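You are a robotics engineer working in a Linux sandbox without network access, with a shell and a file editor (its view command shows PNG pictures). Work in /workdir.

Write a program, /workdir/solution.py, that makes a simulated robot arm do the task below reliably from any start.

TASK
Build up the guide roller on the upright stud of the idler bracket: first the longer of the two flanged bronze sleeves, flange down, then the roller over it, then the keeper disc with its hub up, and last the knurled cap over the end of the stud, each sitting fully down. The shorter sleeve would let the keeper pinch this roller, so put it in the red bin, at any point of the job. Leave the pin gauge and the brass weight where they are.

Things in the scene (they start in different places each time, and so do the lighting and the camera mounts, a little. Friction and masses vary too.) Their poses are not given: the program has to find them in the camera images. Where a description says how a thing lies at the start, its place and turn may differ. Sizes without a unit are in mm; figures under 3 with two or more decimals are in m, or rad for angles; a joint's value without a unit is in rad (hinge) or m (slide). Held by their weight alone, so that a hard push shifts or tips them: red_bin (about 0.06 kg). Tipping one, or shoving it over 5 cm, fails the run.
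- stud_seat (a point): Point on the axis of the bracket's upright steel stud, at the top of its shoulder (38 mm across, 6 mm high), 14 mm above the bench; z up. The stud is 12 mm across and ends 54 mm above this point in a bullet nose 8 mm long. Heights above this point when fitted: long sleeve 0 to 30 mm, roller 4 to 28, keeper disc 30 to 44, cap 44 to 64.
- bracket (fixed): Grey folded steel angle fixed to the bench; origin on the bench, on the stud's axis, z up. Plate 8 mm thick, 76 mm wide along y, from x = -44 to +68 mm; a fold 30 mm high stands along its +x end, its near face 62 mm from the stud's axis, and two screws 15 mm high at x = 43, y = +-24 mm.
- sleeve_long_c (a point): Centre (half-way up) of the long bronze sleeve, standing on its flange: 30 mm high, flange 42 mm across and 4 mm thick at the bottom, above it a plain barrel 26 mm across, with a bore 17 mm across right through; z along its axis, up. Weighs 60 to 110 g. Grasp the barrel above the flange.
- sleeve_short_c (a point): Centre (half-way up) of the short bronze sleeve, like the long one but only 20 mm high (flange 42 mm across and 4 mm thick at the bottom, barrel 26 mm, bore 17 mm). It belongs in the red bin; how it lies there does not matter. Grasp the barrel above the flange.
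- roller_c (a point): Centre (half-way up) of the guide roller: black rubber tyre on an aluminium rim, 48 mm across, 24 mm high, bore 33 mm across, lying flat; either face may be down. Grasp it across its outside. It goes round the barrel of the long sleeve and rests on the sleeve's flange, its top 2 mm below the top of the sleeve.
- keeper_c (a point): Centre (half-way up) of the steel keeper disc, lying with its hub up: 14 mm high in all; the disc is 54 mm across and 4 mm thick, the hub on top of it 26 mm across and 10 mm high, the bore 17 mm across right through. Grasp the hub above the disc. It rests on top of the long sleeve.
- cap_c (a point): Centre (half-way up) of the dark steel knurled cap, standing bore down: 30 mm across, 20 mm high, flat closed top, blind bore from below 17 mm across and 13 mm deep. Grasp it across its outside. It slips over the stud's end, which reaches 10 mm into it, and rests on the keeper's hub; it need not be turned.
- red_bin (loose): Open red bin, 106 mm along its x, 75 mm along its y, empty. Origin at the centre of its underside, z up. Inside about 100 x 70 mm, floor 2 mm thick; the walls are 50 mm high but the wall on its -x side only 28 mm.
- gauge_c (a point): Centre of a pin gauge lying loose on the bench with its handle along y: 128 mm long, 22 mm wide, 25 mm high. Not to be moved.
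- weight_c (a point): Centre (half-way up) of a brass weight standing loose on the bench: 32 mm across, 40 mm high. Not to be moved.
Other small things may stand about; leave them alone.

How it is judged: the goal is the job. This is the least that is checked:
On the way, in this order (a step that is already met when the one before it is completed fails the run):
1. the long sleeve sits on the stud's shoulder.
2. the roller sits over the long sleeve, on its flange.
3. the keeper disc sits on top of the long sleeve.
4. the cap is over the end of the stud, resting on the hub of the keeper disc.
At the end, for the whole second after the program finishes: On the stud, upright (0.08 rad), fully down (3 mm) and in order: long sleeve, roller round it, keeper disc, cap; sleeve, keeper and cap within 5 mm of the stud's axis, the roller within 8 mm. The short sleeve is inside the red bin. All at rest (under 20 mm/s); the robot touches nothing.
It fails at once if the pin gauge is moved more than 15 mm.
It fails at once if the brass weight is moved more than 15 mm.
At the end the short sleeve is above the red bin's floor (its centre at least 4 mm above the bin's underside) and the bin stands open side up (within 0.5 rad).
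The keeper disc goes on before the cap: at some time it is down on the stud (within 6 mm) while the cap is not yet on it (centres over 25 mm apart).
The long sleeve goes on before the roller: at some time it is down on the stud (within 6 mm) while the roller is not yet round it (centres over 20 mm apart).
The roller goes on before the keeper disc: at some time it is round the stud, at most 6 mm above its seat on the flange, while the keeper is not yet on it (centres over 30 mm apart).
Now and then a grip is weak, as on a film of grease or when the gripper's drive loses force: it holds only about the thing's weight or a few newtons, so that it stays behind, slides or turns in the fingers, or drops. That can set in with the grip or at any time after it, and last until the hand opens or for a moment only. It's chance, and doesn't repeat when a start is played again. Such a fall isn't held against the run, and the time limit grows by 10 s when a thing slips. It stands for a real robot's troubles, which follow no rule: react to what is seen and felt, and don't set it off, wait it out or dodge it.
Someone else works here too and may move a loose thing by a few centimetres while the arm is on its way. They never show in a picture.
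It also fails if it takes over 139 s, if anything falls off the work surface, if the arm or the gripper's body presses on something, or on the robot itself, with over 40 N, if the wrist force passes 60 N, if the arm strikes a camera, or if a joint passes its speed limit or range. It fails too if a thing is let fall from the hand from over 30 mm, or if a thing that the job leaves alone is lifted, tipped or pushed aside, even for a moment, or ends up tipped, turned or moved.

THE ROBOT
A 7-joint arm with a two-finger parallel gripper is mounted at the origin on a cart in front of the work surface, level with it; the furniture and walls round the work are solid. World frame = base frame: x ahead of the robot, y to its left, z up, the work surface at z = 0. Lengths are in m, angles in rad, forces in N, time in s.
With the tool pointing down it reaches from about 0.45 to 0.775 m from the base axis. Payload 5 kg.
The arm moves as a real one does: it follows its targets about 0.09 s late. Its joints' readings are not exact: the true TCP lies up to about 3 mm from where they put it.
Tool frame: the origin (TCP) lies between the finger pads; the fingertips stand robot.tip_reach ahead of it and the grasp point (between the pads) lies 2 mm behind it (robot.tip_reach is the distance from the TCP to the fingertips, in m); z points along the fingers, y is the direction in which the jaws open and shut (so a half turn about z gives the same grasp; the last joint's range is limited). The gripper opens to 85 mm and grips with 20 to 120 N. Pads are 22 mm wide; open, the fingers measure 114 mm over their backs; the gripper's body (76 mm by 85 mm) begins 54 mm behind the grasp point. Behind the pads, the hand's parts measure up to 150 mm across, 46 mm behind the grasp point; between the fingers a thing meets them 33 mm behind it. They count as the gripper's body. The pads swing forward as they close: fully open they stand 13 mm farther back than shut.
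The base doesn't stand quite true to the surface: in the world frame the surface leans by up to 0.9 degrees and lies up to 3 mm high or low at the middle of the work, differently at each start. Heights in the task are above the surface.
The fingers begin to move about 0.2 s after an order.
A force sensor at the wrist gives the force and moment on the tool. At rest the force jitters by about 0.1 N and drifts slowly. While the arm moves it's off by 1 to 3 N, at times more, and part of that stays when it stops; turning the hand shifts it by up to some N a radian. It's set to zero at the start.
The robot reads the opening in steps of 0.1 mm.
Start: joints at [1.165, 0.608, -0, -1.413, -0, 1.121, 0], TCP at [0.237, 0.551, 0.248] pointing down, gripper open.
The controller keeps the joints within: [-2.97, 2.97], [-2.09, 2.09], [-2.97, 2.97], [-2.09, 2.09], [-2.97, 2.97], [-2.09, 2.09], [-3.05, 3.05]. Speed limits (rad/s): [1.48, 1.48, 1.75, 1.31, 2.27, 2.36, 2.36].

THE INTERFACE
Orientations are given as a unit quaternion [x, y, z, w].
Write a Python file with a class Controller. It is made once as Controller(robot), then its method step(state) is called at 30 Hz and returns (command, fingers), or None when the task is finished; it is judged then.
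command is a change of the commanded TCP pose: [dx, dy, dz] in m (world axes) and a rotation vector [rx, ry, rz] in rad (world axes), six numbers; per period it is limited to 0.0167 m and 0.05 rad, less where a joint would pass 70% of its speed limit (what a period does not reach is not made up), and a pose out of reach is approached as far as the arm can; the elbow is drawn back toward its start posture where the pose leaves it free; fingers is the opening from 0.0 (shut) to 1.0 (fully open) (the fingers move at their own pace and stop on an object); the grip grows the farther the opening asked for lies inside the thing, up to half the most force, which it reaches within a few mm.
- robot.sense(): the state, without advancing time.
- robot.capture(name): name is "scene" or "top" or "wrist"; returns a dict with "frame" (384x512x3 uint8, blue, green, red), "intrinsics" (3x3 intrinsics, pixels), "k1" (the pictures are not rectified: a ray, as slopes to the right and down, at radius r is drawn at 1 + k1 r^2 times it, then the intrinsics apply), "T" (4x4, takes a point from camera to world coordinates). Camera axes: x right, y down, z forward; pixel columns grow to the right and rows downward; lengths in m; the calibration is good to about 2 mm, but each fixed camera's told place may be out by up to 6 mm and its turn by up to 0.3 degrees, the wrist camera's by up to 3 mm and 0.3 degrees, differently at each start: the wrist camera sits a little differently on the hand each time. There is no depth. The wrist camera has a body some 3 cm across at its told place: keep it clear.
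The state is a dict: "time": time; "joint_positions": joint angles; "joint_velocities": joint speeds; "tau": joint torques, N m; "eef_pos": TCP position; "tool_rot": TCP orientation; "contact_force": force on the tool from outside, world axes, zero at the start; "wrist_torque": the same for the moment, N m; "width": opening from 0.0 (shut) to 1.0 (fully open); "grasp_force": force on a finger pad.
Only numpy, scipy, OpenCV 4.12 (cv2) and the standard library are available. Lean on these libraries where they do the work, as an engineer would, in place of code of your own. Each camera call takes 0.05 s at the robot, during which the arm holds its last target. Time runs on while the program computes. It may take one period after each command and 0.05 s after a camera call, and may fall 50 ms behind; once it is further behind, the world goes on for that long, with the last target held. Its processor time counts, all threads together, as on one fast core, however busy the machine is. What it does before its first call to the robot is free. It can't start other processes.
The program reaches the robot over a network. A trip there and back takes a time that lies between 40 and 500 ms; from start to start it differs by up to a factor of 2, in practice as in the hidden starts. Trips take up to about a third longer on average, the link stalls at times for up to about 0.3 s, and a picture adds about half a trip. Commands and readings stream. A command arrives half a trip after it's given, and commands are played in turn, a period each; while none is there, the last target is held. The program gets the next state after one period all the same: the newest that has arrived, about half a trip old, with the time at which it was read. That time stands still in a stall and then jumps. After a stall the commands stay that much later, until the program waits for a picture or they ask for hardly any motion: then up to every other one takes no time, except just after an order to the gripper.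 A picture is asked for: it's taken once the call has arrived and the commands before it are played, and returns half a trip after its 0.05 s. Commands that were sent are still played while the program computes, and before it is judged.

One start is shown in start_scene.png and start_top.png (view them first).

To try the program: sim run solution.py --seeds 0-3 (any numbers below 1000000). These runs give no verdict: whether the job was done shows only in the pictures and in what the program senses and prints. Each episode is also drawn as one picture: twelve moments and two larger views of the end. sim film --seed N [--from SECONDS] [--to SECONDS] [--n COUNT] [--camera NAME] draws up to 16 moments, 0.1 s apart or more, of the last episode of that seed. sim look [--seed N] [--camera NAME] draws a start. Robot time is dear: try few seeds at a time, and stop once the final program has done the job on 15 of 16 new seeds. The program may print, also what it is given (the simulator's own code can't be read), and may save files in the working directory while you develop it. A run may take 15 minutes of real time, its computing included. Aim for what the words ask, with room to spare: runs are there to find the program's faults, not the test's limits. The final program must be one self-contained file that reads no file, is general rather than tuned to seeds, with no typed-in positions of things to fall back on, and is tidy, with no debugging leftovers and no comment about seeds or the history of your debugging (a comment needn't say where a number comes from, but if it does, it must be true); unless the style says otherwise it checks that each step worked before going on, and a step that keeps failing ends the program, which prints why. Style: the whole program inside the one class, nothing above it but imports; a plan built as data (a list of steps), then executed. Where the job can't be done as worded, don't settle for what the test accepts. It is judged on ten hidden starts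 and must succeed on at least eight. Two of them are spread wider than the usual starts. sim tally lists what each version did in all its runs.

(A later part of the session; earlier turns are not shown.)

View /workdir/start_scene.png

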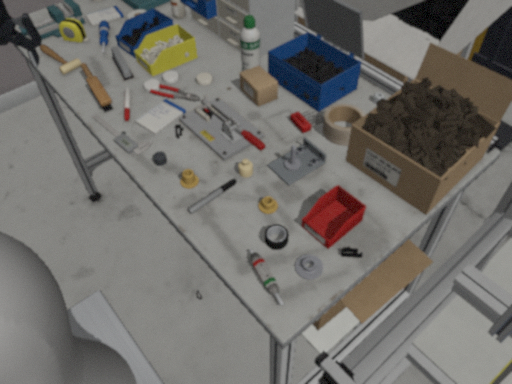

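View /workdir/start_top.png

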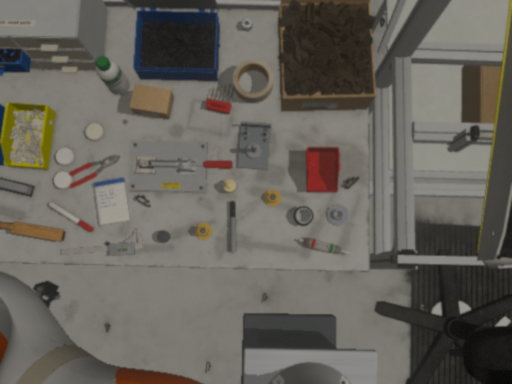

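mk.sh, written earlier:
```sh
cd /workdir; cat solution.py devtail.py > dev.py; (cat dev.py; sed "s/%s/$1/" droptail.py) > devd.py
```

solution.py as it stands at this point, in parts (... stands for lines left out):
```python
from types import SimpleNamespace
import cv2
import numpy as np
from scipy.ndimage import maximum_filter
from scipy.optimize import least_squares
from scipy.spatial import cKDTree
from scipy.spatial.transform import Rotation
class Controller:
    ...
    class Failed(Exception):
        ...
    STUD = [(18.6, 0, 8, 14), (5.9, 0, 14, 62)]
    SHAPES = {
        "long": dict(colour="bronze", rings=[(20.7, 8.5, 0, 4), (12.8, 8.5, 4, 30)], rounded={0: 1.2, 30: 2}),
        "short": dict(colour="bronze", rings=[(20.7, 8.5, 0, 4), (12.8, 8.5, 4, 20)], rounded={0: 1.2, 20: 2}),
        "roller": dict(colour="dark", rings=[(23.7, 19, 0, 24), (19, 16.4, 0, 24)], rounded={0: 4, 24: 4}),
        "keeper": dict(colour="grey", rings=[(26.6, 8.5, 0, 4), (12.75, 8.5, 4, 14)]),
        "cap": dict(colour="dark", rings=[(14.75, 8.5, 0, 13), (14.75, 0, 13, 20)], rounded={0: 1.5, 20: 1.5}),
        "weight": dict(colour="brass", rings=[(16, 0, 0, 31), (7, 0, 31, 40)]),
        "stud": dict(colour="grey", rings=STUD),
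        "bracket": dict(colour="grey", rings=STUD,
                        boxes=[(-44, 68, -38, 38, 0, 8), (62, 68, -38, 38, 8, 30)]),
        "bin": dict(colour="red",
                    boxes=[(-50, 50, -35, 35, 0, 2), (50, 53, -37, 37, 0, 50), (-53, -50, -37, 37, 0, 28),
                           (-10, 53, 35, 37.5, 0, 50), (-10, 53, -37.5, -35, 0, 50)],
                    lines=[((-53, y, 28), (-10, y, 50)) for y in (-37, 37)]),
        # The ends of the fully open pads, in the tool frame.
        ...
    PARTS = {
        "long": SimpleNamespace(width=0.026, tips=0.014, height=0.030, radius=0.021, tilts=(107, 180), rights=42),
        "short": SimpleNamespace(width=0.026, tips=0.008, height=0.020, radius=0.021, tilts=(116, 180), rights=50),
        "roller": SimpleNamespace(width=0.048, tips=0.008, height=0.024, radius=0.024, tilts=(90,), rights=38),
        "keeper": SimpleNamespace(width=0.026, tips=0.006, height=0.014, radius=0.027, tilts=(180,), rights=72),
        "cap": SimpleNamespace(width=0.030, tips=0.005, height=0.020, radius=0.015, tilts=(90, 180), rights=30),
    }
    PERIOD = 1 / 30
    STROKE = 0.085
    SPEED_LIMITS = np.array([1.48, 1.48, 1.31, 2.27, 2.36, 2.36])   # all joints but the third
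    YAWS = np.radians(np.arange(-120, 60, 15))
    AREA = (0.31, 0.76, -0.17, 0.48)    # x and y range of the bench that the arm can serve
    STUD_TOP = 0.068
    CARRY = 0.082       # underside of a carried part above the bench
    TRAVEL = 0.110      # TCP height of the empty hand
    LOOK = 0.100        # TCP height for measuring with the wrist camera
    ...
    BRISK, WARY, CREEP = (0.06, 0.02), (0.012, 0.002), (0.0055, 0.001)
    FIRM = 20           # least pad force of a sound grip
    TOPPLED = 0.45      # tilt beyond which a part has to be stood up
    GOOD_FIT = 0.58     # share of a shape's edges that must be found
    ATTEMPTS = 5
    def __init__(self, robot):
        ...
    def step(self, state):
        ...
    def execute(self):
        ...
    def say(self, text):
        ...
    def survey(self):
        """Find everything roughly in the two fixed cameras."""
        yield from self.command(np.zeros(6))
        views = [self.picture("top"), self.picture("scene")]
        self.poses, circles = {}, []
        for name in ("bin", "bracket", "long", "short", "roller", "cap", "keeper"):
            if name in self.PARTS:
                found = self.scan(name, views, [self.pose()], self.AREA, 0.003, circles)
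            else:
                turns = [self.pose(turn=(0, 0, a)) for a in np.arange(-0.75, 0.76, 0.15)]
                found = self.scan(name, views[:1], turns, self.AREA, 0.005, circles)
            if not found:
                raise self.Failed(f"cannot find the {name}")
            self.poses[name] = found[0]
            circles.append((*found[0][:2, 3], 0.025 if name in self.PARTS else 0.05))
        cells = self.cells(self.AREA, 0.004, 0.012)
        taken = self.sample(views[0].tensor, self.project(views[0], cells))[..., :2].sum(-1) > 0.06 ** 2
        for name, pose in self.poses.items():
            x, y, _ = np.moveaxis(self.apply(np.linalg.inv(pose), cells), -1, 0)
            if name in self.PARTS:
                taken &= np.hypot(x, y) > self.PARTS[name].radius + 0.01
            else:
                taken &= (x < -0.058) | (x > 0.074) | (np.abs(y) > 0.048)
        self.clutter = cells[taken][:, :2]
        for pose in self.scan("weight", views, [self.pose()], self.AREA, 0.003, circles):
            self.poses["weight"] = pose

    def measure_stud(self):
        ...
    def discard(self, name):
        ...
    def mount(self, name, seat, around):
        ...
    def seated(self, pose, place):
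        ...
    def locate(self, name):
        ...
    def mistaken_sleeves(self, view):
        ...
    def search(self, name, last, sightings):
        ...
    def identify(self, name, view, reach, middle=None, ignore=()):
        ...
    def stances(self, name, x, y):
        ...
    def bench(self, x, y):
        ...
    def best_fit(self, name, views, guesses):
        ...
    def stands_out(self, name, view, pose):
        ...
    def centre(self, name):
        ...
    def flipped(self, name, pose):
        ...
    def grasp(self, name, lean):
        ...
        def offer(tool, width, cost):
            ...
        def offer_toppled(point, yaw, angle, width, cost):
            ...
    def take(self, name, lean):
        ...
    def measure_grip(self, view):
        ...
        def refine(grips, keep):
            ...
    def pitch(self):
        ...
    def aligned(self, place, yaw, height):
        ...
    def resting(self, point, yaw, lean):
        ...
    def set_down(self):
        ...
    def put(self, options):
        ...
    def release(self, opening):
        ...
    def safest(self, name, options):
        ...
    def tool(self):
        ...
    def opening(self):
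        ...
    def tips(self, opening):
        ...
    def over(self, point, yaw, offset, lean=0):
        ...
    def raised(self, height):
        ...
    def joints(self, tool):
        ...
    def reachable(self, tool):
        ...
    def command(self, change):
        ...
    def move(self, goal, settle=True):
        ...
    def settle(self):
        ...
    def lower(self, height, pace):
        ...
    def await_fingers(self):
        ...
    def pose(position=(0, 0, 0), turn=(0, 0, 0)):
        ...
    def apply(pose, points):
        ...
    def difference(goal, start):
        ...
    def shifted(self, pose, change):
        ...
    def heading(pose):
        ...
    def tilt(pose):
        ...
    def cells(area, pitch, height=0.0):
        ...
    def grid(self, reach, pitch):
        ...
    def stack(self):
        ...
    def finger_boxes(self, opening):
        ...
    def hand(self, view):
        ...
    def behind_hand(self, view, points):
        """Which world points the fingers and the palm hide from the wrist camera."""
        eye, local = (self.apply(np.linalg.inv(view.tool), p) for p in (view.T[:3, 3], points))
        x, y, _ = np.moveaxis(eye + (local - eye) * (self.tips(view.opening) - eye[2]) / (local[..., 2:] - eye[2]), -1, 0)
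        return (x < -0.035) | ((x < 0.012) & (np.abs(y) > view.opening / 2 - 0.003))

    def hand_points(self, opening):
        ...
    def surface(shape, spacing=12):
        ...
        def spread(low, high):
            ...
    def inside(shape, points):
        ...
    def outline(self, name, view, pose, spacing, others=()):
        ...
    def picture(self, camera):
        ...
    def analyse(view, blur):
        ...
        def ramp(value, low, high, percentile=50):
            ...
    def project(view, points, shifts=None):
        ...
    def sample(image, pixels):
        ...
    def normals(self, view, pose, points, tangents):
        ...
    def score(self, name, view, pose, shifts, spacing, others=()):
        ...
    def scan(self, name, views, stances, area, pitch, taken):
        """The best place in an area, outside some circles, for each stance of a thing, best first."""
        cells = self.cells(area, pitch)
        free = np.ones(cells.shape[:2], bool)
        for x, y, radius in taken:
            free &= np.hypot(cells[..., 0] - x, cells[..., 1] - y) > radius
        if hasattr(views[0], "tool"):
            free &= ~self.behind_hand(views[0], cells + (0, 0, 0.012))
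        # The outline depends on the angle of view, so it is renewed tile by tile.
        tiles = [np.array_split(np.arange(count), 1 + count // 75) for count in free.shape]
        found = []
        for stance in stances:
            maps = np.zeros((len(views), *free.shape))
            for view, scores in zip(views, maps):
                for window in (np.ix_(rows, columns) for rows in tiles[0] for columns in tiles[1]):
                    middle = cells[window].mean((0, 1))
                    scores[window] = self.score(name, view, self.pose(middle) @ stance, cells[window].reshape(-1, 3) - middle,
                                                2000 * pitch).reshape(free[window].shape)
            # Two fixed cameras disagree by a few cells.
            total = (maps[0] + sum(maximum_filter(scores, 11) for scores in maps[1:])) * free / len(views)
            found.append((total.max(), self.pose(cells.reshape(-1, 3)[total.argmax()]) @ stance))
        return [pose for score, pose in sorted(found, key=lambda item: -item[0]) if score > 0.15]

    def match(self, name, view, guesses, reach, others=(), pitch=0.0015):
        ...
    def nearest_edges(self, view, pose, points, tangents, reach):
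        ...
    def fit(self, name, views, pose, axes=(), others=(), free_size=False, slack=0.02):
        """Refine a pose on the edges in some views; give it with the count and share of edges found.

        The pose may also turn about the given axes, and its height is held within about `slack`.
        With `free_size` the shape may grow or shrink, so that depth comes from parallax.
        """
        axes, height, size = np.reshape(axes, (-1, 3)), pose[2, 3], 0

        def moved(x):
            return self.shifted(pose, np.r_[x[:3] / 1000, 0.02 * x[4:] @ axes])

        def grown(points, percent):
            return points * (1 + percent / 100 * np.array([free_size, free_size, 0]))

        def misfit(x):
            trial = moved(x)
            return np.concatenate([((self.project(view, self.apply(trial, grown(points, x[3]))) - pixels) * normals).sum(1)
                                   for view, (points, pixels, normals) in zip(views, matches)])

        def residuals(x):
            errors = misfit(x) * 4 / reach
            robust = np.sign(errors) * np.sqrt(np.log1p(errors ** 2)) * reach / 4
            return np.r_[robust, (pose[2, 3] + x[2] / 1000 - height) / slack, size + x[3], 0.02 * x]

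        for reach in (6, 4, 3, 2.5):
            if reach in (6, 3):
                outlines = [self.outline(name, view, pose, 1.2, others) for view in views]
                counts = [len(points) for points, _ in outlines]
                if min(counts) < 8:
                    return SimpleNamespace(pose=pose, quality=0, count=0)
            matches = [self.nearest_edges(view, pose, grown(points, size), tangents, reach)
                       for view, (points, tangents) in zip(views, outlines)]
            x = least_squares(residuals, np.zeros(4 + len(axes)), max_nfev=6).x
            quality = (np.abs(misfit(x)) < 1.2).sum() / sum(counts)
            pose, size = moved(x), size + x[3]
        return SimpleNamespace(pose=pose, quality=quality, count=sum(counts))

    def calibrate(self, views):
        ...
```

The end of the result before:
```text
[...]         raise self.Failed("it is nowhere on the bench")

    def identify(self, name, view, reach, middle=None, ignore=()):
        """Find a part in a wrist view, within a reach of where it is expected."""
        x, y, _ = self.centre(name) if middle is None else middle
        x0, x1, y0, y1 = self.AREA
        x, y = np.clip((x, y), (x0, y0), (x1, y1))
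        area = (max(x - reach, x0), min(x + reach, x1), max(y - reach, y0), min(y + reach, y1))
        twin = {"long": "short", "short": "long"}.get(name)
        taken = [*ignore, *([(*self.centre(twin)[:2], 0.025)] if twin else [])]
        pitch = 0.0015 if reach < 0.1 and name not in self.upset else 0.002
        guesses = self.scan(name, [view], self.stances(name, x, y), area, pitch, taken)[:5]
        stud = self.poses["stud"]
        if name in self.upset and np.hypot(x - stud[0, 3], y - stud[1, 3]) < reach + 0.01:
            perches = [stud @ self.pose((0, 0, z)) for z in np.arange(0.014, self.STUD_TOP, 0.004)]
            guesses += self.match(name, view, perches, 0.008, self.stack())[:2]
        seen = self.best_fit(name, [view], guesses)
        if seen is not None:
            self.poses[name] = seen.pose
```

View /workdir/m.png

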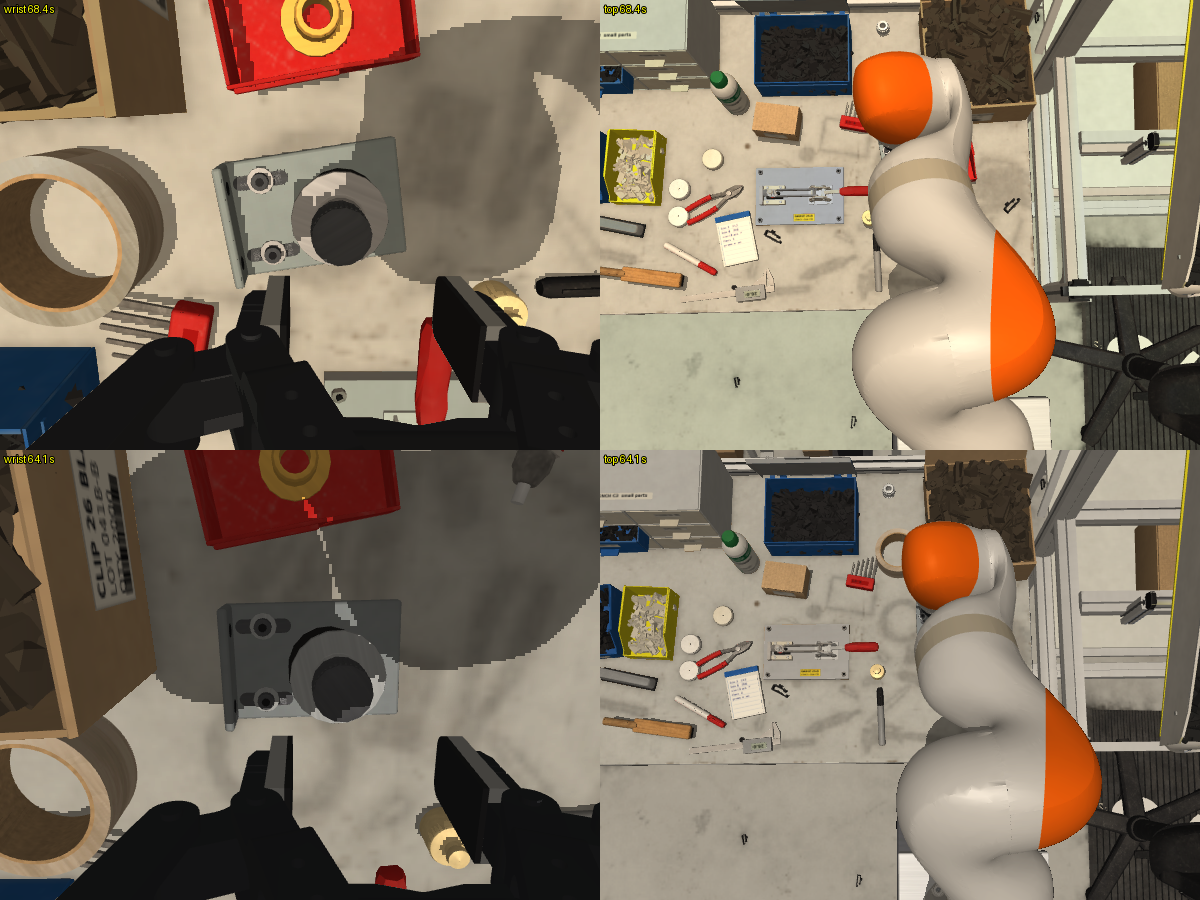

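```bash
cd /workdir; sed -n '1,95p;330,640p' solution.py; awk 'length>120{print FILENAME":"FNR": "length}' solution.py; python3 -m pyflakes solution.py 2>&1 | head
```

```text
from types import SimpleNamespace

import cv2
import numpy as np
from scipy.ndimage import maximum_filter
from scipy.optimize import least_squares
from scipy.spatial import cKDTree
from scipy.spatial.transform import Rotation


class Controller:
    """Builds the guide roller on its stud and puts the short sleeve in the bin.

    The fixed cameras give rough places; the wrist camera gives exact ones, by fitting the edges
    of the known shapes. Steps are generators that yield one command per period. A pose is a 4x4
    matrix; a thing's origin is the centre of its underside.
    """

    class Failed(Exception):
        """An attempt at a step did not work."""

    # Shapes in mm. Rings are (outer radius, inner radius, bottom, top), widest first, with the
    # radii as they show on the faceted parts; `rounded` gives the radius of the outer edge at a
    # height; boxes are (x0, x1, y0, y1, bottom, top).
    STUD = [(18.6, 0, 8, 14), (5.9, 0, 14, 62)]
    SHAPES = {
        "long": dict(colour="bronze", rings=[(20.7, 8.5, 0, 4), (12.8, 8.5, 4, 30)], rounded={0: 1.2, 30: 2}),
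        "short": dict(colour="bronze", rings=[(20.7, 8.5, 0, 4), (12.8, 8.5, 4, 20)], rounded={0: 1.2, 20: 2}),
        "roller": dict(colour="dark", rings=[(23.7, 19, 0, 24), (19, 16.4, 0, 24)], rounded={0: 4, 24: 4}),
        "keeper": dict(colour="grey", rings=[(26.6, 8.5, 0, 4), (12.75, 8.5, 4, 14)]),
        "cap": dict(colour="dark", rings=[(14.75, 8.5, 0, 13), (14.75, 0, 13, 20)], rounded={0: 1.5, 20: 1.5}),
        "weight": dict(colour="brass", rings=[(16, 0, 0, 31), (7, 0, 31, 40)]),
        "stud": dict(colour="grey", rings=STUD),
        "bracket": dict(colour="grey", rings=STUD,
                        boxes=[(-44, 68, -38, 38, 0, 8), (62, 68, -38, 38, 8, 30)]),
        "bin": dict(colour="red",
                    boxes=[(-50, 50, -35, 35, 0, 2), (50, 53, -37, 37, 0, 50), (-53, -50, -37, 37, 0, 28),
                           (-10, 53, 35, 37.5, 0, 50), (-10, 53, -37.5, -35, 0, 50)],
                    lines=[((-53, y, 28), (-10, y, 50)) for y in (-37, 37)]),
        # The ends of the fully open pads, in the tool frame.
        "pads": dict(lines=[((7.7, s * 43.5, 4), (7.7, s * 48.5, 4)) for s in (-1, 1)]
                     + [((4, s * 43.2, 4), (-9, s * 43.2, 4)) for s in (-1, 1)]),
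    }
    # width: where it is gripped; tips: height of the fingertips above its underside. In degrees
    # from upright, tilts: the other ways it can rest; rights: from where it falls back upright.
    PARTS = {
        "long": SimpleNamespace(width=0.026, tips=0.014, height=0.030, radius=0.021, tilts=(107, 180), rights=42),
        "short": SimpleNamespace(width=0.026, tips=0.008, height=0.020, radius=0.021, tilts=(116, 180), rights=50),
        "roller": SimpleNamespace(width=0.048, tips=0.008, height=0.024, radius=0.024, tilts=(90,), rights=38),
        "keeper": SimpleNamespace(width=0.026, tips=0.006, height=0.014, radius=0.027, tilts=(180,), rights=72),
        "cap": SimpleNamespace(width=0.030, tips=0.005, height=0.020, radius=0.015, tilts=(90, 180), rights=30),
    }
    PERIOD = 1 / 30
    STROKE = 0.085
    SPEED_LIMITS = np.array([1.48, 1.48, 1.31, 2.27, 2.36, 2.36])   # all joints but the third
    YAWS = np.radians(np.arange(-120, 60, 15))
    AREA = (0.31, 0.76, -0.17, 0.48)    # x and y range of the bench that the arm can serve
    STUD_TOP = 0.068
    CARRY = 0.082       # underside of a carried part above the bench
    TRAVEL = 0.110      # TCP height of the empty hand
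    LOOK = 0.100        # TCP height for measuring with the wrist camera
    # Ways down, as (speed, how far the command may lead the arm). The arm is stiff, so the lead
    # sets the force that builds up before a contact is felt, however late the link is.
    BRISK, WARY, CREEP = (0.06, 0.02), (0.012, 0.002), (0.0055, 0.001)
    FIRM = 20           # least pad force of a sound grip
    TOPPLED = 0.45      # tilt beyond which a part has to be stood up
    GOOD_FIT = 0.58     # share of a shape's edges that must be found
    ATTEMPTS = 5

    def __init__(self, robot):
        cv2.setNumThreads(1)
        self.robot = robot
        # seat: height of the fitted part's underside above the bench; around: what it goes over.
        self.plan = [
            (self.survey, {}),
            (self.measure_stud, {}),
            (self.discard, dict(name="short")),
            (self.mount, dict(name="long", seat=0.014, around="stud")),
            (self.mount, dict(name="roller", seat=0.018, around="long")),
            (self.mount, dict(name="keeper", seat=0.044, around="stud")),
            (self.mount, dict(name="cap", seat=0.058, around="stud")),
        ]
        self.state = None
        self.target = None              # commanded TCP pose
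        self.fingers = 1.0
        self.camera = None              # told pose of the wrist camera in the tool frame
        self.camera_shift = np.zeros(3)
        self.poses = {}                 # where each thing was last seen
        self.clutter = None             # places on the bench taken by other things
        self.spots = {}                 # where each part stood: clear bench of known height
        self.upset = set()              # parts that may lie any way up
        self.fitted = []
        self.held = None
        self.script = self.execute()

            self.poses[name] = seen.pose
        return seen is not None

    def stances(self, name, x, y):
        """The ways a part may lie on the bench near a place, with its centre over the origin."""
        part = self.PARTS[name]
        bench, turns = self.bench(x, y), [self.pose()]
        for tilt in part.tilts if name in self.upset else ():
            for yaw in np.arange(0, 2 * np.pi, np.pi / 10) if tilt < 180 else (0,):
                turns.append(self.pose(turn=(0, 0, yaw)) @ self.pose(turn=(0, np.radians(tilt), 0)))
        for turn in turns:
            turn[2, 3] = bench - self.apply(turn, self.surface(self.SHAPES[name]))[:, 2].min()
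            turn[:2, 3] = -turn[:2, 2] * part.height / 2
        return turns

    def bench(self, x, y):
        """The bench's height at a place: a plane through the heights measured, drawn toward level."""
        known = np.array([self.poses["stud"][:3, 3], *self.spots.values()])
        rows = np.r_[np.c_[known[:, :2] - (x, y), np.ones(len(known))], 0.05 * np.eye(3)[:2]]
        return np.linalg.lstsq(rows, np.r_[known[:, 2], 0, 0], rcond=None)[0][2]

    def best_fit(self, name, views, guesses):
        """The guess that explains most edges once fitted, or None if none fits."""
        fits = [self.fit(name, views, guess, guess[:3, :2].T if name in self.upset else (), self.stack())
                for guess in guesses]
        best = max((fit for fit in fits if fit.quality > self.GOOD_FIT and self.stands_out(name, views[-1], fit.pose)),
                   key=lambda fit: fit.count * (fit.quality - 0.25), default=None)
        if best and name == "roller" and best.pose[2, 2] < -0.5:
            best.pose = self.flipped(name, best.pose)
        return best

    def stands_out(self, name, view, pose):
        """Whether a dark or bronze part differs from its background along most of its silhouette."""
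        colour = self.SHAPES[name]["colour"]
        if colour == "grey":
            return True
        pixels = self.project(view, self.apply(pose, self.surface(self.SHAPES[name])))
        corners = cv2.convexHull(pixels.astype(np.float32))[:, 0]
        sides = np.roll(corners, -1, 0) - corners
        border = (corners + sides * np.linspace(0.1, 0.9, 5)[:, None, None]).reshape(-1, 2)
        outward = (border - corners.mean(0)) / np.linalg.norm(border - corners.mean(0), axis=1, keepdims=True)
        band = border + outward * np.array([-0.0025, 0.0015])[:, None, None] * view.K[0, 0] / (view.T[2, 3] - pose[2, 3])
        if colour == "dark":
            inner, outer = self.sample(view.grey, band)
            differs = inner < 0.85 * outer
        else:
            inner, outer = self.sample(view.colours[colour], band)
            differs = inner > outer + 0.25
        return np.average(differs, weights=np.tile(np.linalg.norm(sides, axis=1), 5)) > 0.6

    def centre(self, name):
        return self.apply(self.poses[name], np.array([0, 0, self.PARTS[name].height / 2]))

    def flipped(self, name, pose):
        return pose @ self.pose((0, 0, self.PARTS[name].height), (np.pi, 0, 0))

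    # ---------------------------------------------------------------- handling

    def grasp(self, name, lean):
        """Choose a tool pose, a width and an opening for gripping a part as it lies.

        A toppled part is gripped across its widest ring, with the hand leaning toward the part's
        top by up to `lean` degrees, so that leaning the other way stands it up. Where that leaves
        no room for the fingers, it is gripped end to end, to be moved to clear bench.
        """
        part, pose = self.PARTS[name], self.poses[name]
        tilt, options = self.tilt(pose), []

        def offer(tool, width, cost):
            turn = 0.04 * abs(self.heading(tool) + np.pi / 2) + 0.08 * abs(self.heading(tool) - self.heading(self.target))
            for gap, squeeze in ((0.018, 0), (0.009, 0.3)):
                options.append(SimpleNamespace(tool=tool, width=width, opening=width + gap, cost=cost + turn + squeeze))

        def offer_toppled(point, yaw, angle, width, cost):
            tool = self.over(point, yaw, (0, 0, point[2]), angle) @ self.pose((0, 0, 0.011 - self.tips(width)))
            floor = self.apply(pose, self.surface(self.SHAPES[name]))[:, 2].min()
            tool[2, 3] += max(0, floor + 0.004 - self.apply(tool, self.hand_points(width))[:, 2].min())
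            offer(tool, width, cost)

        if tilt < self.TOPPLED:
            base = self.pose(pose[:3, 3], np.cross((0, 0, 1), pose[:3, 2]))
            for yaw in self.YAWS:
                offer(base @ self.over(np.zeros(3), yaw, (0, 0, part.tips + self.tips(part.width))), part.width, 0)
            return self.safest(name, options)
        rings = [ring for ring in self.SHAPES[name]["rings"] if ring[0] > 900 * part.radius]
        hold = self.apply(pose, np.array([0, 0, (rings[0][2] + rings[-1][3]) / 2000]))
        if tilt > 2.7:
            ways = [(yaw, side) for yaw in self.YAWS for side in (-1, 1)]
        else:
            turns, along = divmod(np.arctan2(pose[1, 2], pose[0, 2]) - self.YAWS[0], np.pi)
            ways = [(along + self.YAWS[0], (-1) ** int(turns))]
            length = np.ptp(self.apply(pose, self.surface(self.SHAPES[name]))[:, :2] @ pose[:2, 2]) / np.sin(tilt)
            offer_toppled(self.centre(name), (along + np.pi / 2) % np.pi + self.YAWS[0], 0, length, 1.8)
        for yaw, side in ways:
            for share in (1, 0.75, 0.5, 0):
                offer_toppled(hold, yaw, side * share * np.radians(lean), 2 * part.radius, 0.7 * (1 - share))
        return self.safest(name, options)

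    def take(self, name, lean):
        """Grip a located part and lift it to carrying height."""
        pose, choice = self.poses[name], self.grasp(name, lean)
        grasp, width = choice.tool, choice.width
        self.fingers = choice.opening / self.STROKE
        upright = self.tilt(pose) < self.TOPPLED
        body = self.apply(pose, self.surface(self.SHAPES[name]))[:, 2]
        above = self.pose((0, 0, body.max() + 0.023 - grasp[2, 3])) @ grasp
        if np.linalg.norm(self.difference(above, self.target)[3:]) > 0.05:
            yield from self.move(self.pose((0, 0, max(0.1, self.target[2, 3]) - above[2, 3])) @ above)
        yield from self.move(above, settle=False)
        if not (yield from self.lower(grasp[2, 3], self.BRISK if choice.room > 0.005 else self.CREEP)):
            self.upset.add(name)
            raise self.Failed("the fingers met something on the way down")
        # The pads swing forward as they close, so a fast grip would ram the part into the bench.
        for opening in np.linspace(width + 0.003, width - 0.012, 12):
            self.fingers = opening / self.STROKE
            yield from self.command(np.zeros(6))
        yield from self.await_fingers()
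        self.upset.add(name)
        if not width - 0.008 < self.opening() < width + 0.003 or self.state["grasp_force"] < self.FIRM:
            self.fingers = choice.opening / self.STROKE
            yield from self.await_fingers()
            raise self.Failed("no firm grip")
        grip = np.linalg.inv(grasp) @ pose
        self.held = SimpleNamespace(name=name, width=width, reading=self.opening(), grip=grip, shaken=False)
        rise = max(self.CARRY + self.poses["stud"][2, 3] - body.min(), 0.02)
        yield from self.move(self.raised(grasp[2, 3] + rise))
        if upright and (not self.measure_grip(self.picture("wrist")) or self.held.shaken):
            yield from self.set_down()
            raise self.Failed("the grip is not sound")

    def measure_grip(self, view):
        """Update the held part's pose in the tool frame; tell whether it could be seen."""
        held, hand, jaws = self.held, self.hand(view), [view.tool[:3, 1]]

        def refine(grips, keep):
            guesses = self.match(held.name, view, [view.tool @ grip for grip in grips], 0.005, hand, 0.001)[:keep]
            return max((self.fit(held.name, [view], guess, jaws, hand) for guess in guesses), key=lambda fit: fit.quality)

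        seen, expected = refine([held.grip], 1), view.tool @ held.grip
        shift = self.difference(seen.pose, expected)
        if seen.quality > self.GOOD_FIT and abs(shift[2]) < 0.003 and np.linalg.norm(shift[3:]) < 0.07 and not held.shaken:
            # It has not slid, so its height is better known from the pick than from its size.
            seen.pose[2, 3] = expected[2, 3]
            seen = self.fit(held.name, [view], seen.pose, (), hand, free_size=True, slack=0.00005)
        else:
            pivot = self.pose((0, 0, self.tips(held.width) - 0.005))
            slid = refine([self.pose((0, 0, slide)) @ pivot @ self.pose(turn=(0, turn, 0)) @ np.linalg.inv(pivot) @ held.grip
                           for slide in (0, 0.004, 0.008, 0.012) for turn in (0, -0.25, 0.25, -0.5, 0.5)], 3)
            seen = slid if slid.quality > seen.quality + 0.02 else seen
            held.shaken = True
        if seen.quality > self.GOOD_FIT:
            held.grip = np.linalg.inv(view.tool) @ seen.pose
        return seen.quality > self.GOOD_FIT

    def pitch(self):
        """The lean of the hand at which the held part is upright."""
        return -np.arctan2(self.held.grip[0, 2], -self.held.grip[2, 2])

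    def aligned(self, place, yaw, height):
        """The tool pose that holds the part upright at a height above a place."""
        tool = self.over(place[:3, 3], yaw, (0, 0, 0), self.pitch() * (abs(self.pitch()) > 0.05))
        tool[:3, 3] = place[:3, 3] + (0, 0, height) - tool[:3, :3] @ self.held.grip[:3, 3]
        return tool

    def resting(self, point, yaw, lean):
        """The tool pose that has the held part over a point, and part and hand no lower than it."""
        tool = self.over(np.zeros(3), yaw, (0, 0, 0), lean)
        body = self.apply(tool @ self.held.grip, self.surface(self.SHAPES[self.held.name]))
        lowest = min(body[:, 2].min(), self.apply(tool, self.hand_points(self.held.width))[:, 2].min())
        tool[:3, 3] = point - (*body[:, :2].mean(0), lowest)
        return tool

    def set_down(self):
        """Put the held part on clear bench, as nearly upright as the hand can get it."""
        part, here = self.PARTS[self.held.name], self.target
        # A part that is upside down is first laid on its side, if it can rest there.
        upside_down = self.tilt(self.poses[self.held.name]) > 2.4 and len(part.tilts) > 1
        goal = np.radians(108 if upside_down else part.rights)
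        leans, options = [], []
        for lean in np.radians(np.arange(-56, 57, 8)):
            tilt = self.tilt(self.over(np.zeros(3), 0, (0, 0, 0), lean) @ self.held.grip)
            leans.append((1.5 * np.clip((tilt - goal) / 0.35, 0, 1) + 0.3 * tilt + 0.25 * abs(lean) ** 2, lean))
        for cost, lean in sorted(leans)[:8]:
            for yaw in (self.heading(here), *self.YAWS):
                tool = self.resting(np.array([0, 0, 0.004]), yaw, lean)
                for spot in self.spots.values():
                    way = 0.5 * np.linalg.norm(spot[:2] - here[:2, 3]) + 0.05 * abs(yaw - self.heading(here))
                    options.append(SimpleNamespace(tool=self.pose(spot) @ tool, opening=self.held.width + 0.016,
                                                   cost=cost + way))
        yield from self.put(options)

    def put(self, options):
        """Carry the held part to above the safest of some tool poses, lower it there and let go."""
        choice = self.safest(self.held.name, options)
        height = choice.tool[2, 3]
        yield from self.move(self.pose((0, 0, self.CARRY - 0.004)) @ choice.tool)
        if (yield from self.lower(height + 0.002, self.BRISK)):
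            yield from self.lower(height, self.WARY)
        if self.tool()[2, 3] > height + 0.018:
            yield from self.move(self.raised(height + self.CARRY))
            raise self.Failed("something is in the way")
        yield from self.release(choice.opening)

    def release(self, opening):
        self.fingers, self.held = opening / self.STROKE, None
        yield from self.await_fingers()
        yield from self.move(self.raised(self.TRAVEL), settle=False)

    def safest(self, name, options):
        """The option with least cost, counting reach and the room round the hand and a held part."""
        load = [self.apply(self.held.grip, self.surface(self.SHAPES[name]))] if self.held else []
        hands = {opening: np.vstack([self.hand_points(opening), *load]) for opening in {o.opening for o in options}}
        things = [self.apply(pose, self.surface(self.SHAPES[other], 6))
                  for other, pose in self.poses.items() if other != name]
        columns = [np.c_[self.clutter, np.full(len(self.clutter), z)] for z in (0.005, 0.02, 0.04, 0.06)]
        # The clutter's height is unknown: it is surely low and only perhaps tall.
        trees = cKDTree(np.vstack(things)), cKDTree(np.vstack(columns[:2])), cKDTree(np.vstack(columns[2:]))
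        best = None
        for option in sorted(options, key=lambda option: option.cost):
            if best and option.cost > best.cost:
                break
            points = self.apply(option.tool, hands[option.opening])
            room = np.minimum([tree.query(points, distance_upper_bound=0.02)[0].min() for tree in trees], 0.02)
            beyond = (points[:, 0] > self.AREA[1] - 0.03) & (points[:, 2] < 0.16)
            option.room = room[0]
            option.cost += (1 - room / 0.02) ** 2 @ (5, 4, 0.5) + 2 * beyond.any() + 10 * (not self.reachable(option.tool))
            if best is None or option.cost < best.cost:
                best = option
        return best

    # ---------------------------------------------------------------- motion

    def tool(self):
        return self.pose(self.state["eef_pos"], Rotation.from_quat(self.state["tool_rot"]).as_rotvec())

    def opening(self):
        return self.state["width"] * self.STROKE

    def tips(self, opening):
        """How far the fingertips stand ahead of the TCP at an opening."""
        return self.robot.tip_reach - 0.013 * (opening / self.STROKE) ** 3

    def over(self, point, yaw, offset, lean=0):
        """A downward tool pose, offset along its own x and y from a point, at a world height."""
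        tool = self.pose(point, (0, 0, yaw)) @ self.pose(turn=(np.pi, 0, 0))
        tool[:3, 3] = (*self.apply(tool, np.array(offset))[:2], offset[2])
        return tool @ self.pose(turn=(0, -lean, 0))

    def raised(self, height):
        return self.pose((0, 0, max(0, height - self.target[2, 3]))) @ self.target

    def joints(self, tool):
        """The joint angles, but for the third, that reach a tool pose with the elbow straight up."""
        upper, fore = 0.42, 0.40
        wrist = tool[:3, 3] - 0.282 * tool[:3, 2] - (0, 0, 0.36)
        span = min(np.linalg.norm(wrist), upper + fore - 0.001)
        swing, slope = np.arctan2(wrist[1], wrist[0]), np.arctan2(np.hypot(*wrist[:2]), wrist[2])
        shoulder = slope - np.arccos((span ** 2 + upper ** 2 - fore ** 2) / (2 * span * upper))
        elbow = np.arccos((span ** 2 - upper ** 2 - fore ** 2) / (2 * upper * fore))
        forearm = Rotation.from_euler("ZY", (swing, shoulder + elbow))
        flange = Rotation.from_matrix(tool[:3, :3] * (-1, -1, 1))
        return np.r_[swing, shoulder, elbow, (forearm.inv() * flange).as_euler("ZYZ")]

    def reachable(self, tool):
        _, shoulder, elbow, roll, bend, twist = self.joints(tool)
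        return shoulder < 1.9 and 0.3 < elbow < 2.07 and abs(roll) < 2.2 and 0.35 < bend < 2.0 and abs(twist) < 2.95

    def command(self, change):
        """Send one change of the commanded pose, and keep watch on the grip."""
        self.target = self.shifted(self.target, change)
        yield change
        if self.held:
            self.held.shaken |= self.state["grasp_force"] < self.FIRM
            if self.state["grasp_force"] > 0.5:
                self.poses[self.held.name] = self.tool() @ self.held.grip
            elif self.opening() < self.held.reading - 0.0035:
                self.held = None
                raise self.Failed("it slipped from the fingers")

    def move(self, goal, settle=True):
        """Move in a straight line; what the joint limits withheld is made up in a second pass."""
        for _ in range(2):
            change = self.difference(goal, self.target)
            length, angle = np.linalg.norm(change[:3]), np.linalg.norm(change[3:])
            if length < 1e-4 and angle < 1e-3:
                return
            path = np.unwrap([self.joints(self.shifted(self.target, change * k / 6)) for k in range(7)], axis=0)
            duration = max(length / (0.25 if self.held else 0.4), angle / 1.4, abs(change[2]) / 0.2, 0.15,
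                           6 * (np.abs(np.diff(path, axis=0)) / (0.6 * self.SPEED_LIMITS)).max())
            ramp = np.hanning(int(min(0.45, 0.15 + 3 * length + angle) / self.PERIOD) + 2)[1:-1]
            profile = np.convolve(np.ones(int(duration / self.PERIOD) + 1), ramp)
            for share in profile / profile.sum():
                yield from self.command(change * share)
            if not settle or (yield from self.settle()):
                return
            self.target = self.tool()

    def settle(self):
        """Wait for the arm to come to rest; tell whether it reached the commanded pose."""
        deadline = self.state["time"] + 1.2
        while self.state["time"] < deadline:
            yield from self.command(np.zeros(6))
            error = self.difference(self.target, self.tool())
            if np.linalg.norm(error[:3]) < 0.0003 and np.linalg.norm(error[3:]) < 0.003:
                return True
        return False

    def lower(self, height, pace):
        """Go straight down to a TCP height; on contact, unload and return False."""
        rest = self.state["contact_force"].copy()
        limit = 10 if pace is self.BRISK else 6
solution.py:371: 121
solution.py:399: 122
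solution.py:466: 122
solution.py:470: 123
solution.py:476: 125
solution.py:555: 123
solution.py:725: 122
solution.py:904: 126
solution.py:948: 123
```

```bash
cd /workdir; python3 - <<'E'
s=open('solution.py').read()
def rep(a,b,n=1):
    global s
    assert s.count(a)==n,(s.count(a),a); s=s.replace(a,b)
rep('''        best = max((fit for fit in fits if fit.quality > self.GOOD_FIT and self.stands_out(name, views[-1], fit.pose)),
                   key=lambda fit: fit.count * (fit.quality - 0.25), default=None)
''','''        fits = [fit for fit in fits if (fit.quality > 0.8 and self.tilt(fit.pose) < 0.1)
                or (fit.quality > self.GOOD_FIT and self.stands_out(name, views[-1], fit.pose))]
        best = max(fits, key=lambda fit: fit.count * (fit.quality - 0.25), default=None)
''')
rep('''        band = border + outward * np.array([-0.0025, 0.0015])[:, None, None] * view.K[0, 0] / (view.T[2, 3] - pose[2, 3])
''','''        scale = view.K[0, 0] / (view.T[2, 3] - pose[2, 3])
        band = border + outward * scale * np.array([-0.0025, 0.0015])[:, None, None]
''')
rep('''            turn = 0.04 * abs(self.heading(tool) + np.pi / 2) + 0.08 * abs(self.heading(tool) - self.heading(self.target))
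            for gap, squeeze in ((0.018, 0), (0.009, 0.3)):
                options.append(SimpleNamespace(tool=tool, width=width, opening=width + gap, cost=cost + turn + squeeze))
''','''            heading = self.heading(tool)
            cost += 0.04 * abs(heading + np.pi / 2) + 0.08 * abs(heading - self.heading(self.target))
            for gap, squeeze in ((0.018, 0), (0.009, 0.3)):
                options.append(SimpleNamespace(tool=tool, width=width, opening=width + gap, cost=cost + squeeze))
''')
rep("if ring[0] > 900 * part.radius]","if ring[0] / 1000 > 0.9 * part.radius]")
rep('''            return max((self.fit(held.name, [view], guess, jaws, hand) for guess in guesses), key=lambda fit: fit.quality)
''','''            fits = [self.fit(held.name, [view], guess, jaws, hand) for guess in guesses]
            return max(fits, key=lambda fit: fit.quality)
''')
rep('''        if seen.quality > self.GOOD_FIT and abs(shift[2]) < 0.003 and np.linalg.norm(shift[3:]) < 0.07 and not held.shaken:
''','''        steady = abs(shift[2]) < 0.003 and np.linalg.norm(shift[3:]) < 0.07 and not held.shaken
        if steady and seen.quality > self.GOOD_FIT:
''')
rep('''            slid = refine([self.pose((0, 0, slide)) @ pivot @ self.pose(turn=(0, turn, 0)) @ np.linalg.inv(pivot) @ held.grip
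''','''            slid = refine([pivot @ self.pose((0, 0, slide), (0, turn, 0)) @ np.linalg.inv(pivot) @ held.grip
''')
rep('''            beyond = (points[:, 0]''','''            # What stands at the back of the bench may be tall.
            beyond = (points[:, 0]''')
rep('''(5, 4, 0.5) + 2 * beyond.any() + 10 * (not self.reachable(option.tool))
''','''(5, 4, 0.5)
            option.cost += 2 * beyond.any() + 10 * (not self.reachable(option.tool))
''')
rep('''        x, y, _ = np.moveaxis(eye + (local - eye) * (self.tips(view.opening) - eye[2]) / (local[..., 2:] - eye[2]), -1, 0)
''','''        share = (self.tips(view.opening) - eye[2]) / (local[..., 2:] - eye[2])
        x, y, _ = np.moveaxis(eye + (local - eye) * share, -1, 0)
''')
rep('''                    scores[window] = self.score(name, view, self.pose(middle) @ stance, cells[window].reshape(-1, 3) - middle,
                                                2000 * pitch).reshape(free[window].shape)
''','''                    shifts = cells[window].reshape(-1, 3) - middle
                    tile = self.score(name, view, self.pose(middle) @ stance, shifts, 2000 * pitch)
                    scores[window] = tile.reshape(free[window].shape)
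''')
rep('''            return np.concatenate([((self.project(view, self.apply(trial, grown(points, x[3]))) - pixels) * normals).sum(1)
                                   for view, (points, pixels, normals) in zip(views, matches)])
''','''            return np.concatenate([
                ((self.project(view, self.apply(trial, grown(points, x[3]))) - pixels) * normals).sum(1)
                for view, (points, pixels, normals) in zip(views, matches)])
''')
rep("With `free_size` the shape may grow or shrink, so that depth comes from parallax.","With `free_size` the shape's radii may grow or shrink a little.")
rep('"""Find everything roughly in the two fixed cameras."""','"""Find everything roughly in the two fixed cameras, and map the clutter round it."""')
open('solution.py','w').write(s)
E
awk 'length>120' solution.py; wc -l solution.py; sim run solution.py --seeds 1000-1007 | grep -v -E "(survey|measure_stud): done|drawn"
```

```text
990 solution.py
seed 1000: ran (65.78 s, 1.37 s of it while the program computed)
  peaks (forces smoothed over 0.04 s; joint_speed as a share of its limit): {'wrist_N': 18.89, 'joint_speed': 0.56}; upsets: ['sleeve_long was moved 30 mm at 2.9 s']
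  printed:
      17.4 s  discard short: done
      31.0 s  mount long: done
      43.4 s  mount roller: done
      54.6 s  mount keeper: done
      64.3 s  mount cap: done
seed 1001: ran (64.4 s, 1.3 s of it while the program computed)
  peaks (forces smoothed over 0.04 s; joint_speed as a share of its limit): {'wrist_N': 18.52, 'joint_speed': 0.56}; upsets: ['sleeve_long was moved 31 mm at 18.8 s']
  printed:
      17.8 s  discard short: done
      29.8 s  mount long: done
      41.5 s  mount roller: done
      52.3 s  mount keeper: done
      62.9 s  mount cap: done
seed 1002: ran (79.32 s, 2.39 s of it while the program computed)
  peaks (forces smoothed over 0.04 s; joint_speed as a share of its limit): {'wrist_N': 25.24, 'joint_speed': 0.55}
  printed:
      18.0 s  discard short: done
      23.1 s  mount long: it slipped from the fingers
      35.1 s  mount long: done
      40.7 s  mount roller: it slipped from the fingers
      54.2 s  mount roller: done
      66.7 s  mount keeper: done
      77.8 s  mount cap: done
seed 1003: ran (63.51 s, 1.33 s of it while the program computed)
  peaks (forces smoothed over 0.04 s; joint_speed as a share of its limit): {'wrist_N': 20.18, 'joint_speed': 0.54}; upsets: ['sleeve_long was moved 34 mm at 2.8 s']
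  printed:
      14.9 s  discard short: done
      28.2 s  mount long: done
      41.2 s  mount roller: done
      52.1 s  mount keeper: done
      62.0 s  mount cap: done
seed 1004: ran (63.62 s, 1.61 s of it while the program computed)
  peaks (forces smoothed over 0.04 s; joint_speed as a share of its limit): {'wrist_N': 23.35, 'joint_speed': 0.56}; upsets: ['sleeve_long was moved 32 mm at 2.3 s']
  printed:
      15.1 s  discard short: done
      29.7 s  mount long: done
      41.2 s  mount roller: done
      52.6 s  mount keeper: done
      62.1 s  mount cap: done
seed 1005: ran (65.02 s, 1.61 s of it while the program computed)
  peaks (forces smoothed over 0.04 s; joint_speed as a share of its limit): {'wrist_N': 29.2, 'joint_speed': 0.56}
  printed:
      17.6 s  discard short: done
      29.9 s  mount long: done
      42.2 s  mount roller: done
      53.5 s  mount keeper: done
      63.5 s  mount cap: done
seed 1006: ran (69.37 s, 1.38 s of it while the program computed)
  peaks (forces smoothed over 0.04 s; joint_speed as a share of its limit): {'wrist_N': 22.41, 'joint_speed': 0.56}; upsets: ['sleeve_long was moved 27 mm at 1.9 s']
  printed:
      17.7 s  discard short: done
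      32.6 s  mount long: done
      45.0 s  mount roller: done
      57.7 s  mount keeper: done
      67.9 s  mount cap: done
seed 1007: ran (66.6 s, 1.97 s of it while the program computed)
  peaks (forces smoothed over 0.04 s; joint_speed as a share of its limit): {'wrist_N': 30.5, 'joint_speed': 0.56}; upsets: ['sleeve_long was moved 19 mm at 2.8 s']
  printed:
      16.8 s  discard short: done
      30.0 s  mount long: done
      42.0 s  mount roller: done
      52.9 s  mount keeper: done
      65.1 s  mount cap: done
8 run
```

```bash
cd /workdir; sim run solution.py --seeds 1008-1015 | grep -v -E "(survey|measure_stud|short|long|roller|keeper): done|drawn"; python3 -c "
import cv2,numpy as np,glob
ims=[]
for s in range(1000,1016):
    im=cv2.imread(glob.glob('pics/film_*_%d.png'%s)[0]);w=cv2.resize(im[675:,100:500],(240,270));c=cv2.resize(im[490:640,990:1150],(256,270),interpolation=cv2.INTER_CUBIC)
    t=np.hstack([w,c]);cv2.putText(t,str(s),(5,25),0,.7,(0,255,0),2);ims.append(t)
cv2.imwrite('m.png',np.vstack([np.hstack(ims[i:i+4]) for i in range(0,16,4)]))"
```

View /workdir/m.png

```text
seed 1008: ran (67.49 s, 1.72 s of it while the program computed)
  peaks (forces smoothed over 0.04 s; joint_speed as a share of its limit): {'wrist_N': 29.04, 'joint_speed': 0.55}; upsets: ['sleeve_long was moved 19 mm at 1.4 s']
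  printed:
       9.4 s  discard short: it slipped from the fingers
      66.0 s  mount cap: done
seed 1009: ran (73.32 s, 1.58 s of it while the program computed)
  peaks (forces smoothed over 0.04 s; joint_speed as a share of its limit): {'wrist_N': 23.25, 'joint_speed': 0.56}; upsets: ['sleeve_long was moved 32 mm at 2.4 s']
  printed:
      71.7 s  mount cap: done
seed 1010: ran (64.66 s, 1.12 s of it while the program computed)
  peaks (forces smoothed over 0.04 s; joint_speed as a share of its limit): {'wrist_N': 29.27, 'joint_speed': 0.56}
  printed:
      63.2 s  mount cap: done
seed 1011: ran (65.98 s, 1.77 s of it while the program computed)
  peaks (forces smoothed over 0.04 s; joint_speed as a share of its limit): {'wrist_N': 26.74, 'joint_speed': 0.56}; upsets: ['sleeve_long was moved 32 mm at 2.1 s']
  printed:
      64.5 s  mount cap: done
seed 1012: ran (66.98 s, 1.6 s of it while the program computed)
  peaks (forces smoothed over 0.04 s; joint_speed as a share of its limit): {'wrist_N': 22.0, 'joint_speed': 0.56}
  printed:
      65.5 s  mount cap: done
seed 1013: ran (65.28 s, 1.58 s of it while the program computed)
  peaks (forces smoothed over 0.04 s; joint_speed as a share of its limit): {'wrist_N': 29.09, 'joint_speed': 0.57}; upsets: ['sleeve_long was moved 30 mm at 2.0 s']
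  printed:
      63.8 s  mount cap: done
seed 1014: ran (65.19 s, 1.85 s of it while the program computed)
  peaks (forces smoothed over 0.04 s; joint_speed as a share of its limit): {'wrist_N': 22.35, 'joint_speed': 0.56}
  printed:
      63.6 s  mount cap: done
seed 1015: ran (61.76 s, 1.38 s of it while the program computed)
  peaks (forces smoothed over 0.04 s; joint_speed as a share of its limit): {'wrist_N': 29.47, 'joint_speed': 0.56}; upsets: ['sleeve_long was moved 29 mm at 1.8 s']
  printed:
      60.1 s  mount cap: done
8 run
```

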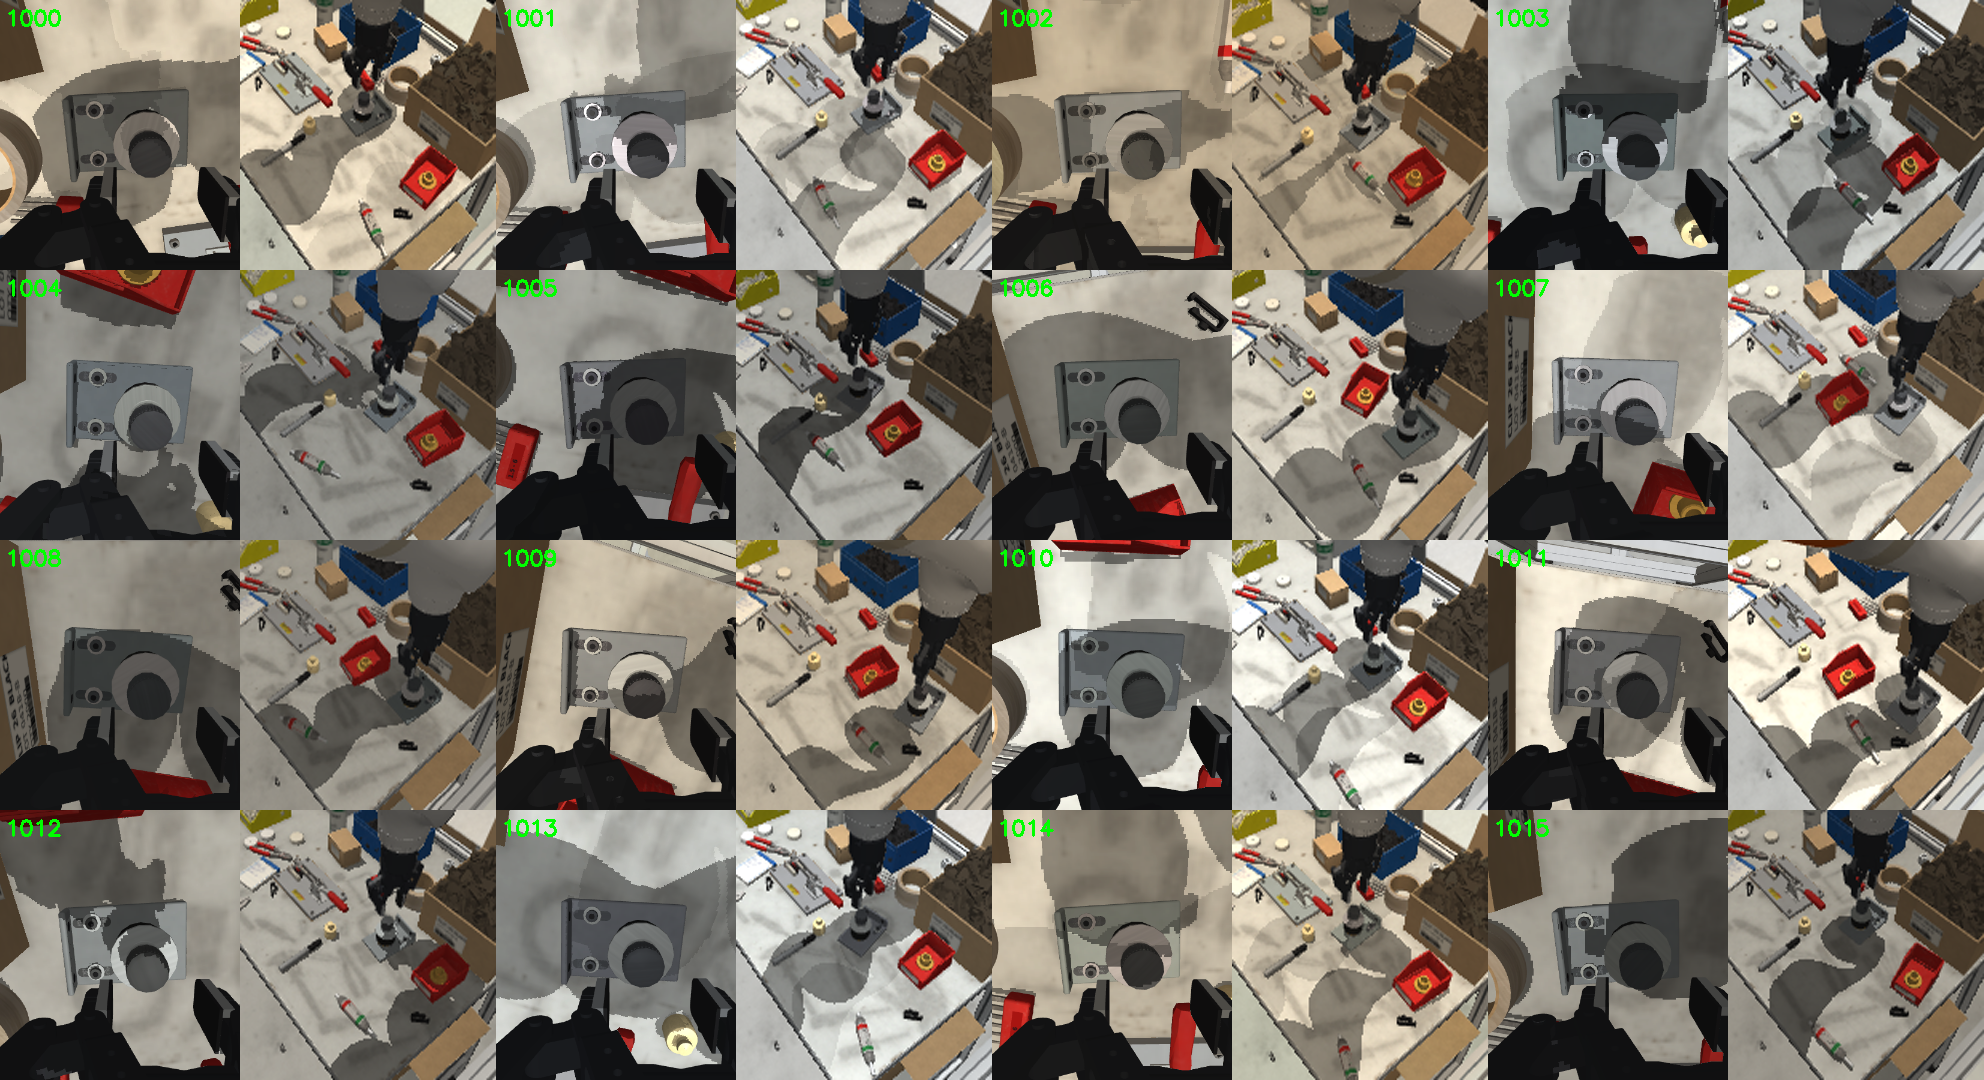

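```bash
cd /workdir; sim tally | tail -30; grep -n -i -E "seed|debug|open\(|pickle" solution.py; mkdir -p scratch; mv t[0-9]*.py probe*.py dev*.py *tail.py an.py lg.py tl.py vis.py v1.py common.py mk.sh m.png m2.png d scratch/ 2>/dev/null; ls
```

```text
versions 1-8: 29 runs
version 9, devd.py: 1 runs, on seeds 11; peak wrist force 27 N, highest fall 60 mm, largest shift of a thing to be left alone 0 mm
version 10, devd.py: 1 runs, on seeds 12; peak wrist force 20 N, highest fall 43 mm, largest shift of a thing to be left alone 0 mm
version 11, devd.py: 1 runs, on seeds 11; peak wrist force 18 N, highest fall 44 mm, largest shift of a thing to be left alone 0 mm
version 12, devd.py: 1 runs, on seeds 13; peak wrist force 40 N, highest fall 11 mm, largest shift of a thing to be left alone 0 mm
version 13, devd.py: 1 runs, on seeds 11; peak wrist force 18 N, highest fall 850 mm, largest shift of a thing to be left alone 0 mm
version 14, devd.py: 1 runs, on seeds 14; peak wrist force 61 N, highest fall 56 mm, largest shift of a thing to be left alone 0 mm
version 15, devd.py: 1 runs, on seeds 15; peak wrist force 24 N, highest fall 43 mm, largest shift of a thing to be left alone 0 mm
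version 16, devd.py: 1 runs, on seeds 14; peak wrist force 24 N, highest fall 53 mm, largest shift of a thing to be left alone 0 mm
version 17, devf.py: 1 runs, on seeds 16; peak wrist force 13 N, highest fall 4 mm, largest shift of a thing to be left alone 0 mm
version 18, devs.py: 1 runs, on seeds 17; peak wrist force 24 N, highest fall 48 mm, largest shift of a thing to be left alone 0 mm
version 19, devs.py: 1 runs, on seeds 18; peak wrist force 31 N, highest fall 35 mm, largest shift of a thing to be left alone 0 mm
version 20, solution.py as it stands: 16 runs, on seeds 1000-1015; peak wrist force 30 N, highest fall 3 mm, largest shift of a thing to be left alone 0 mm
pics
scratch
solution.py
start_scene.png
start_top.png
```

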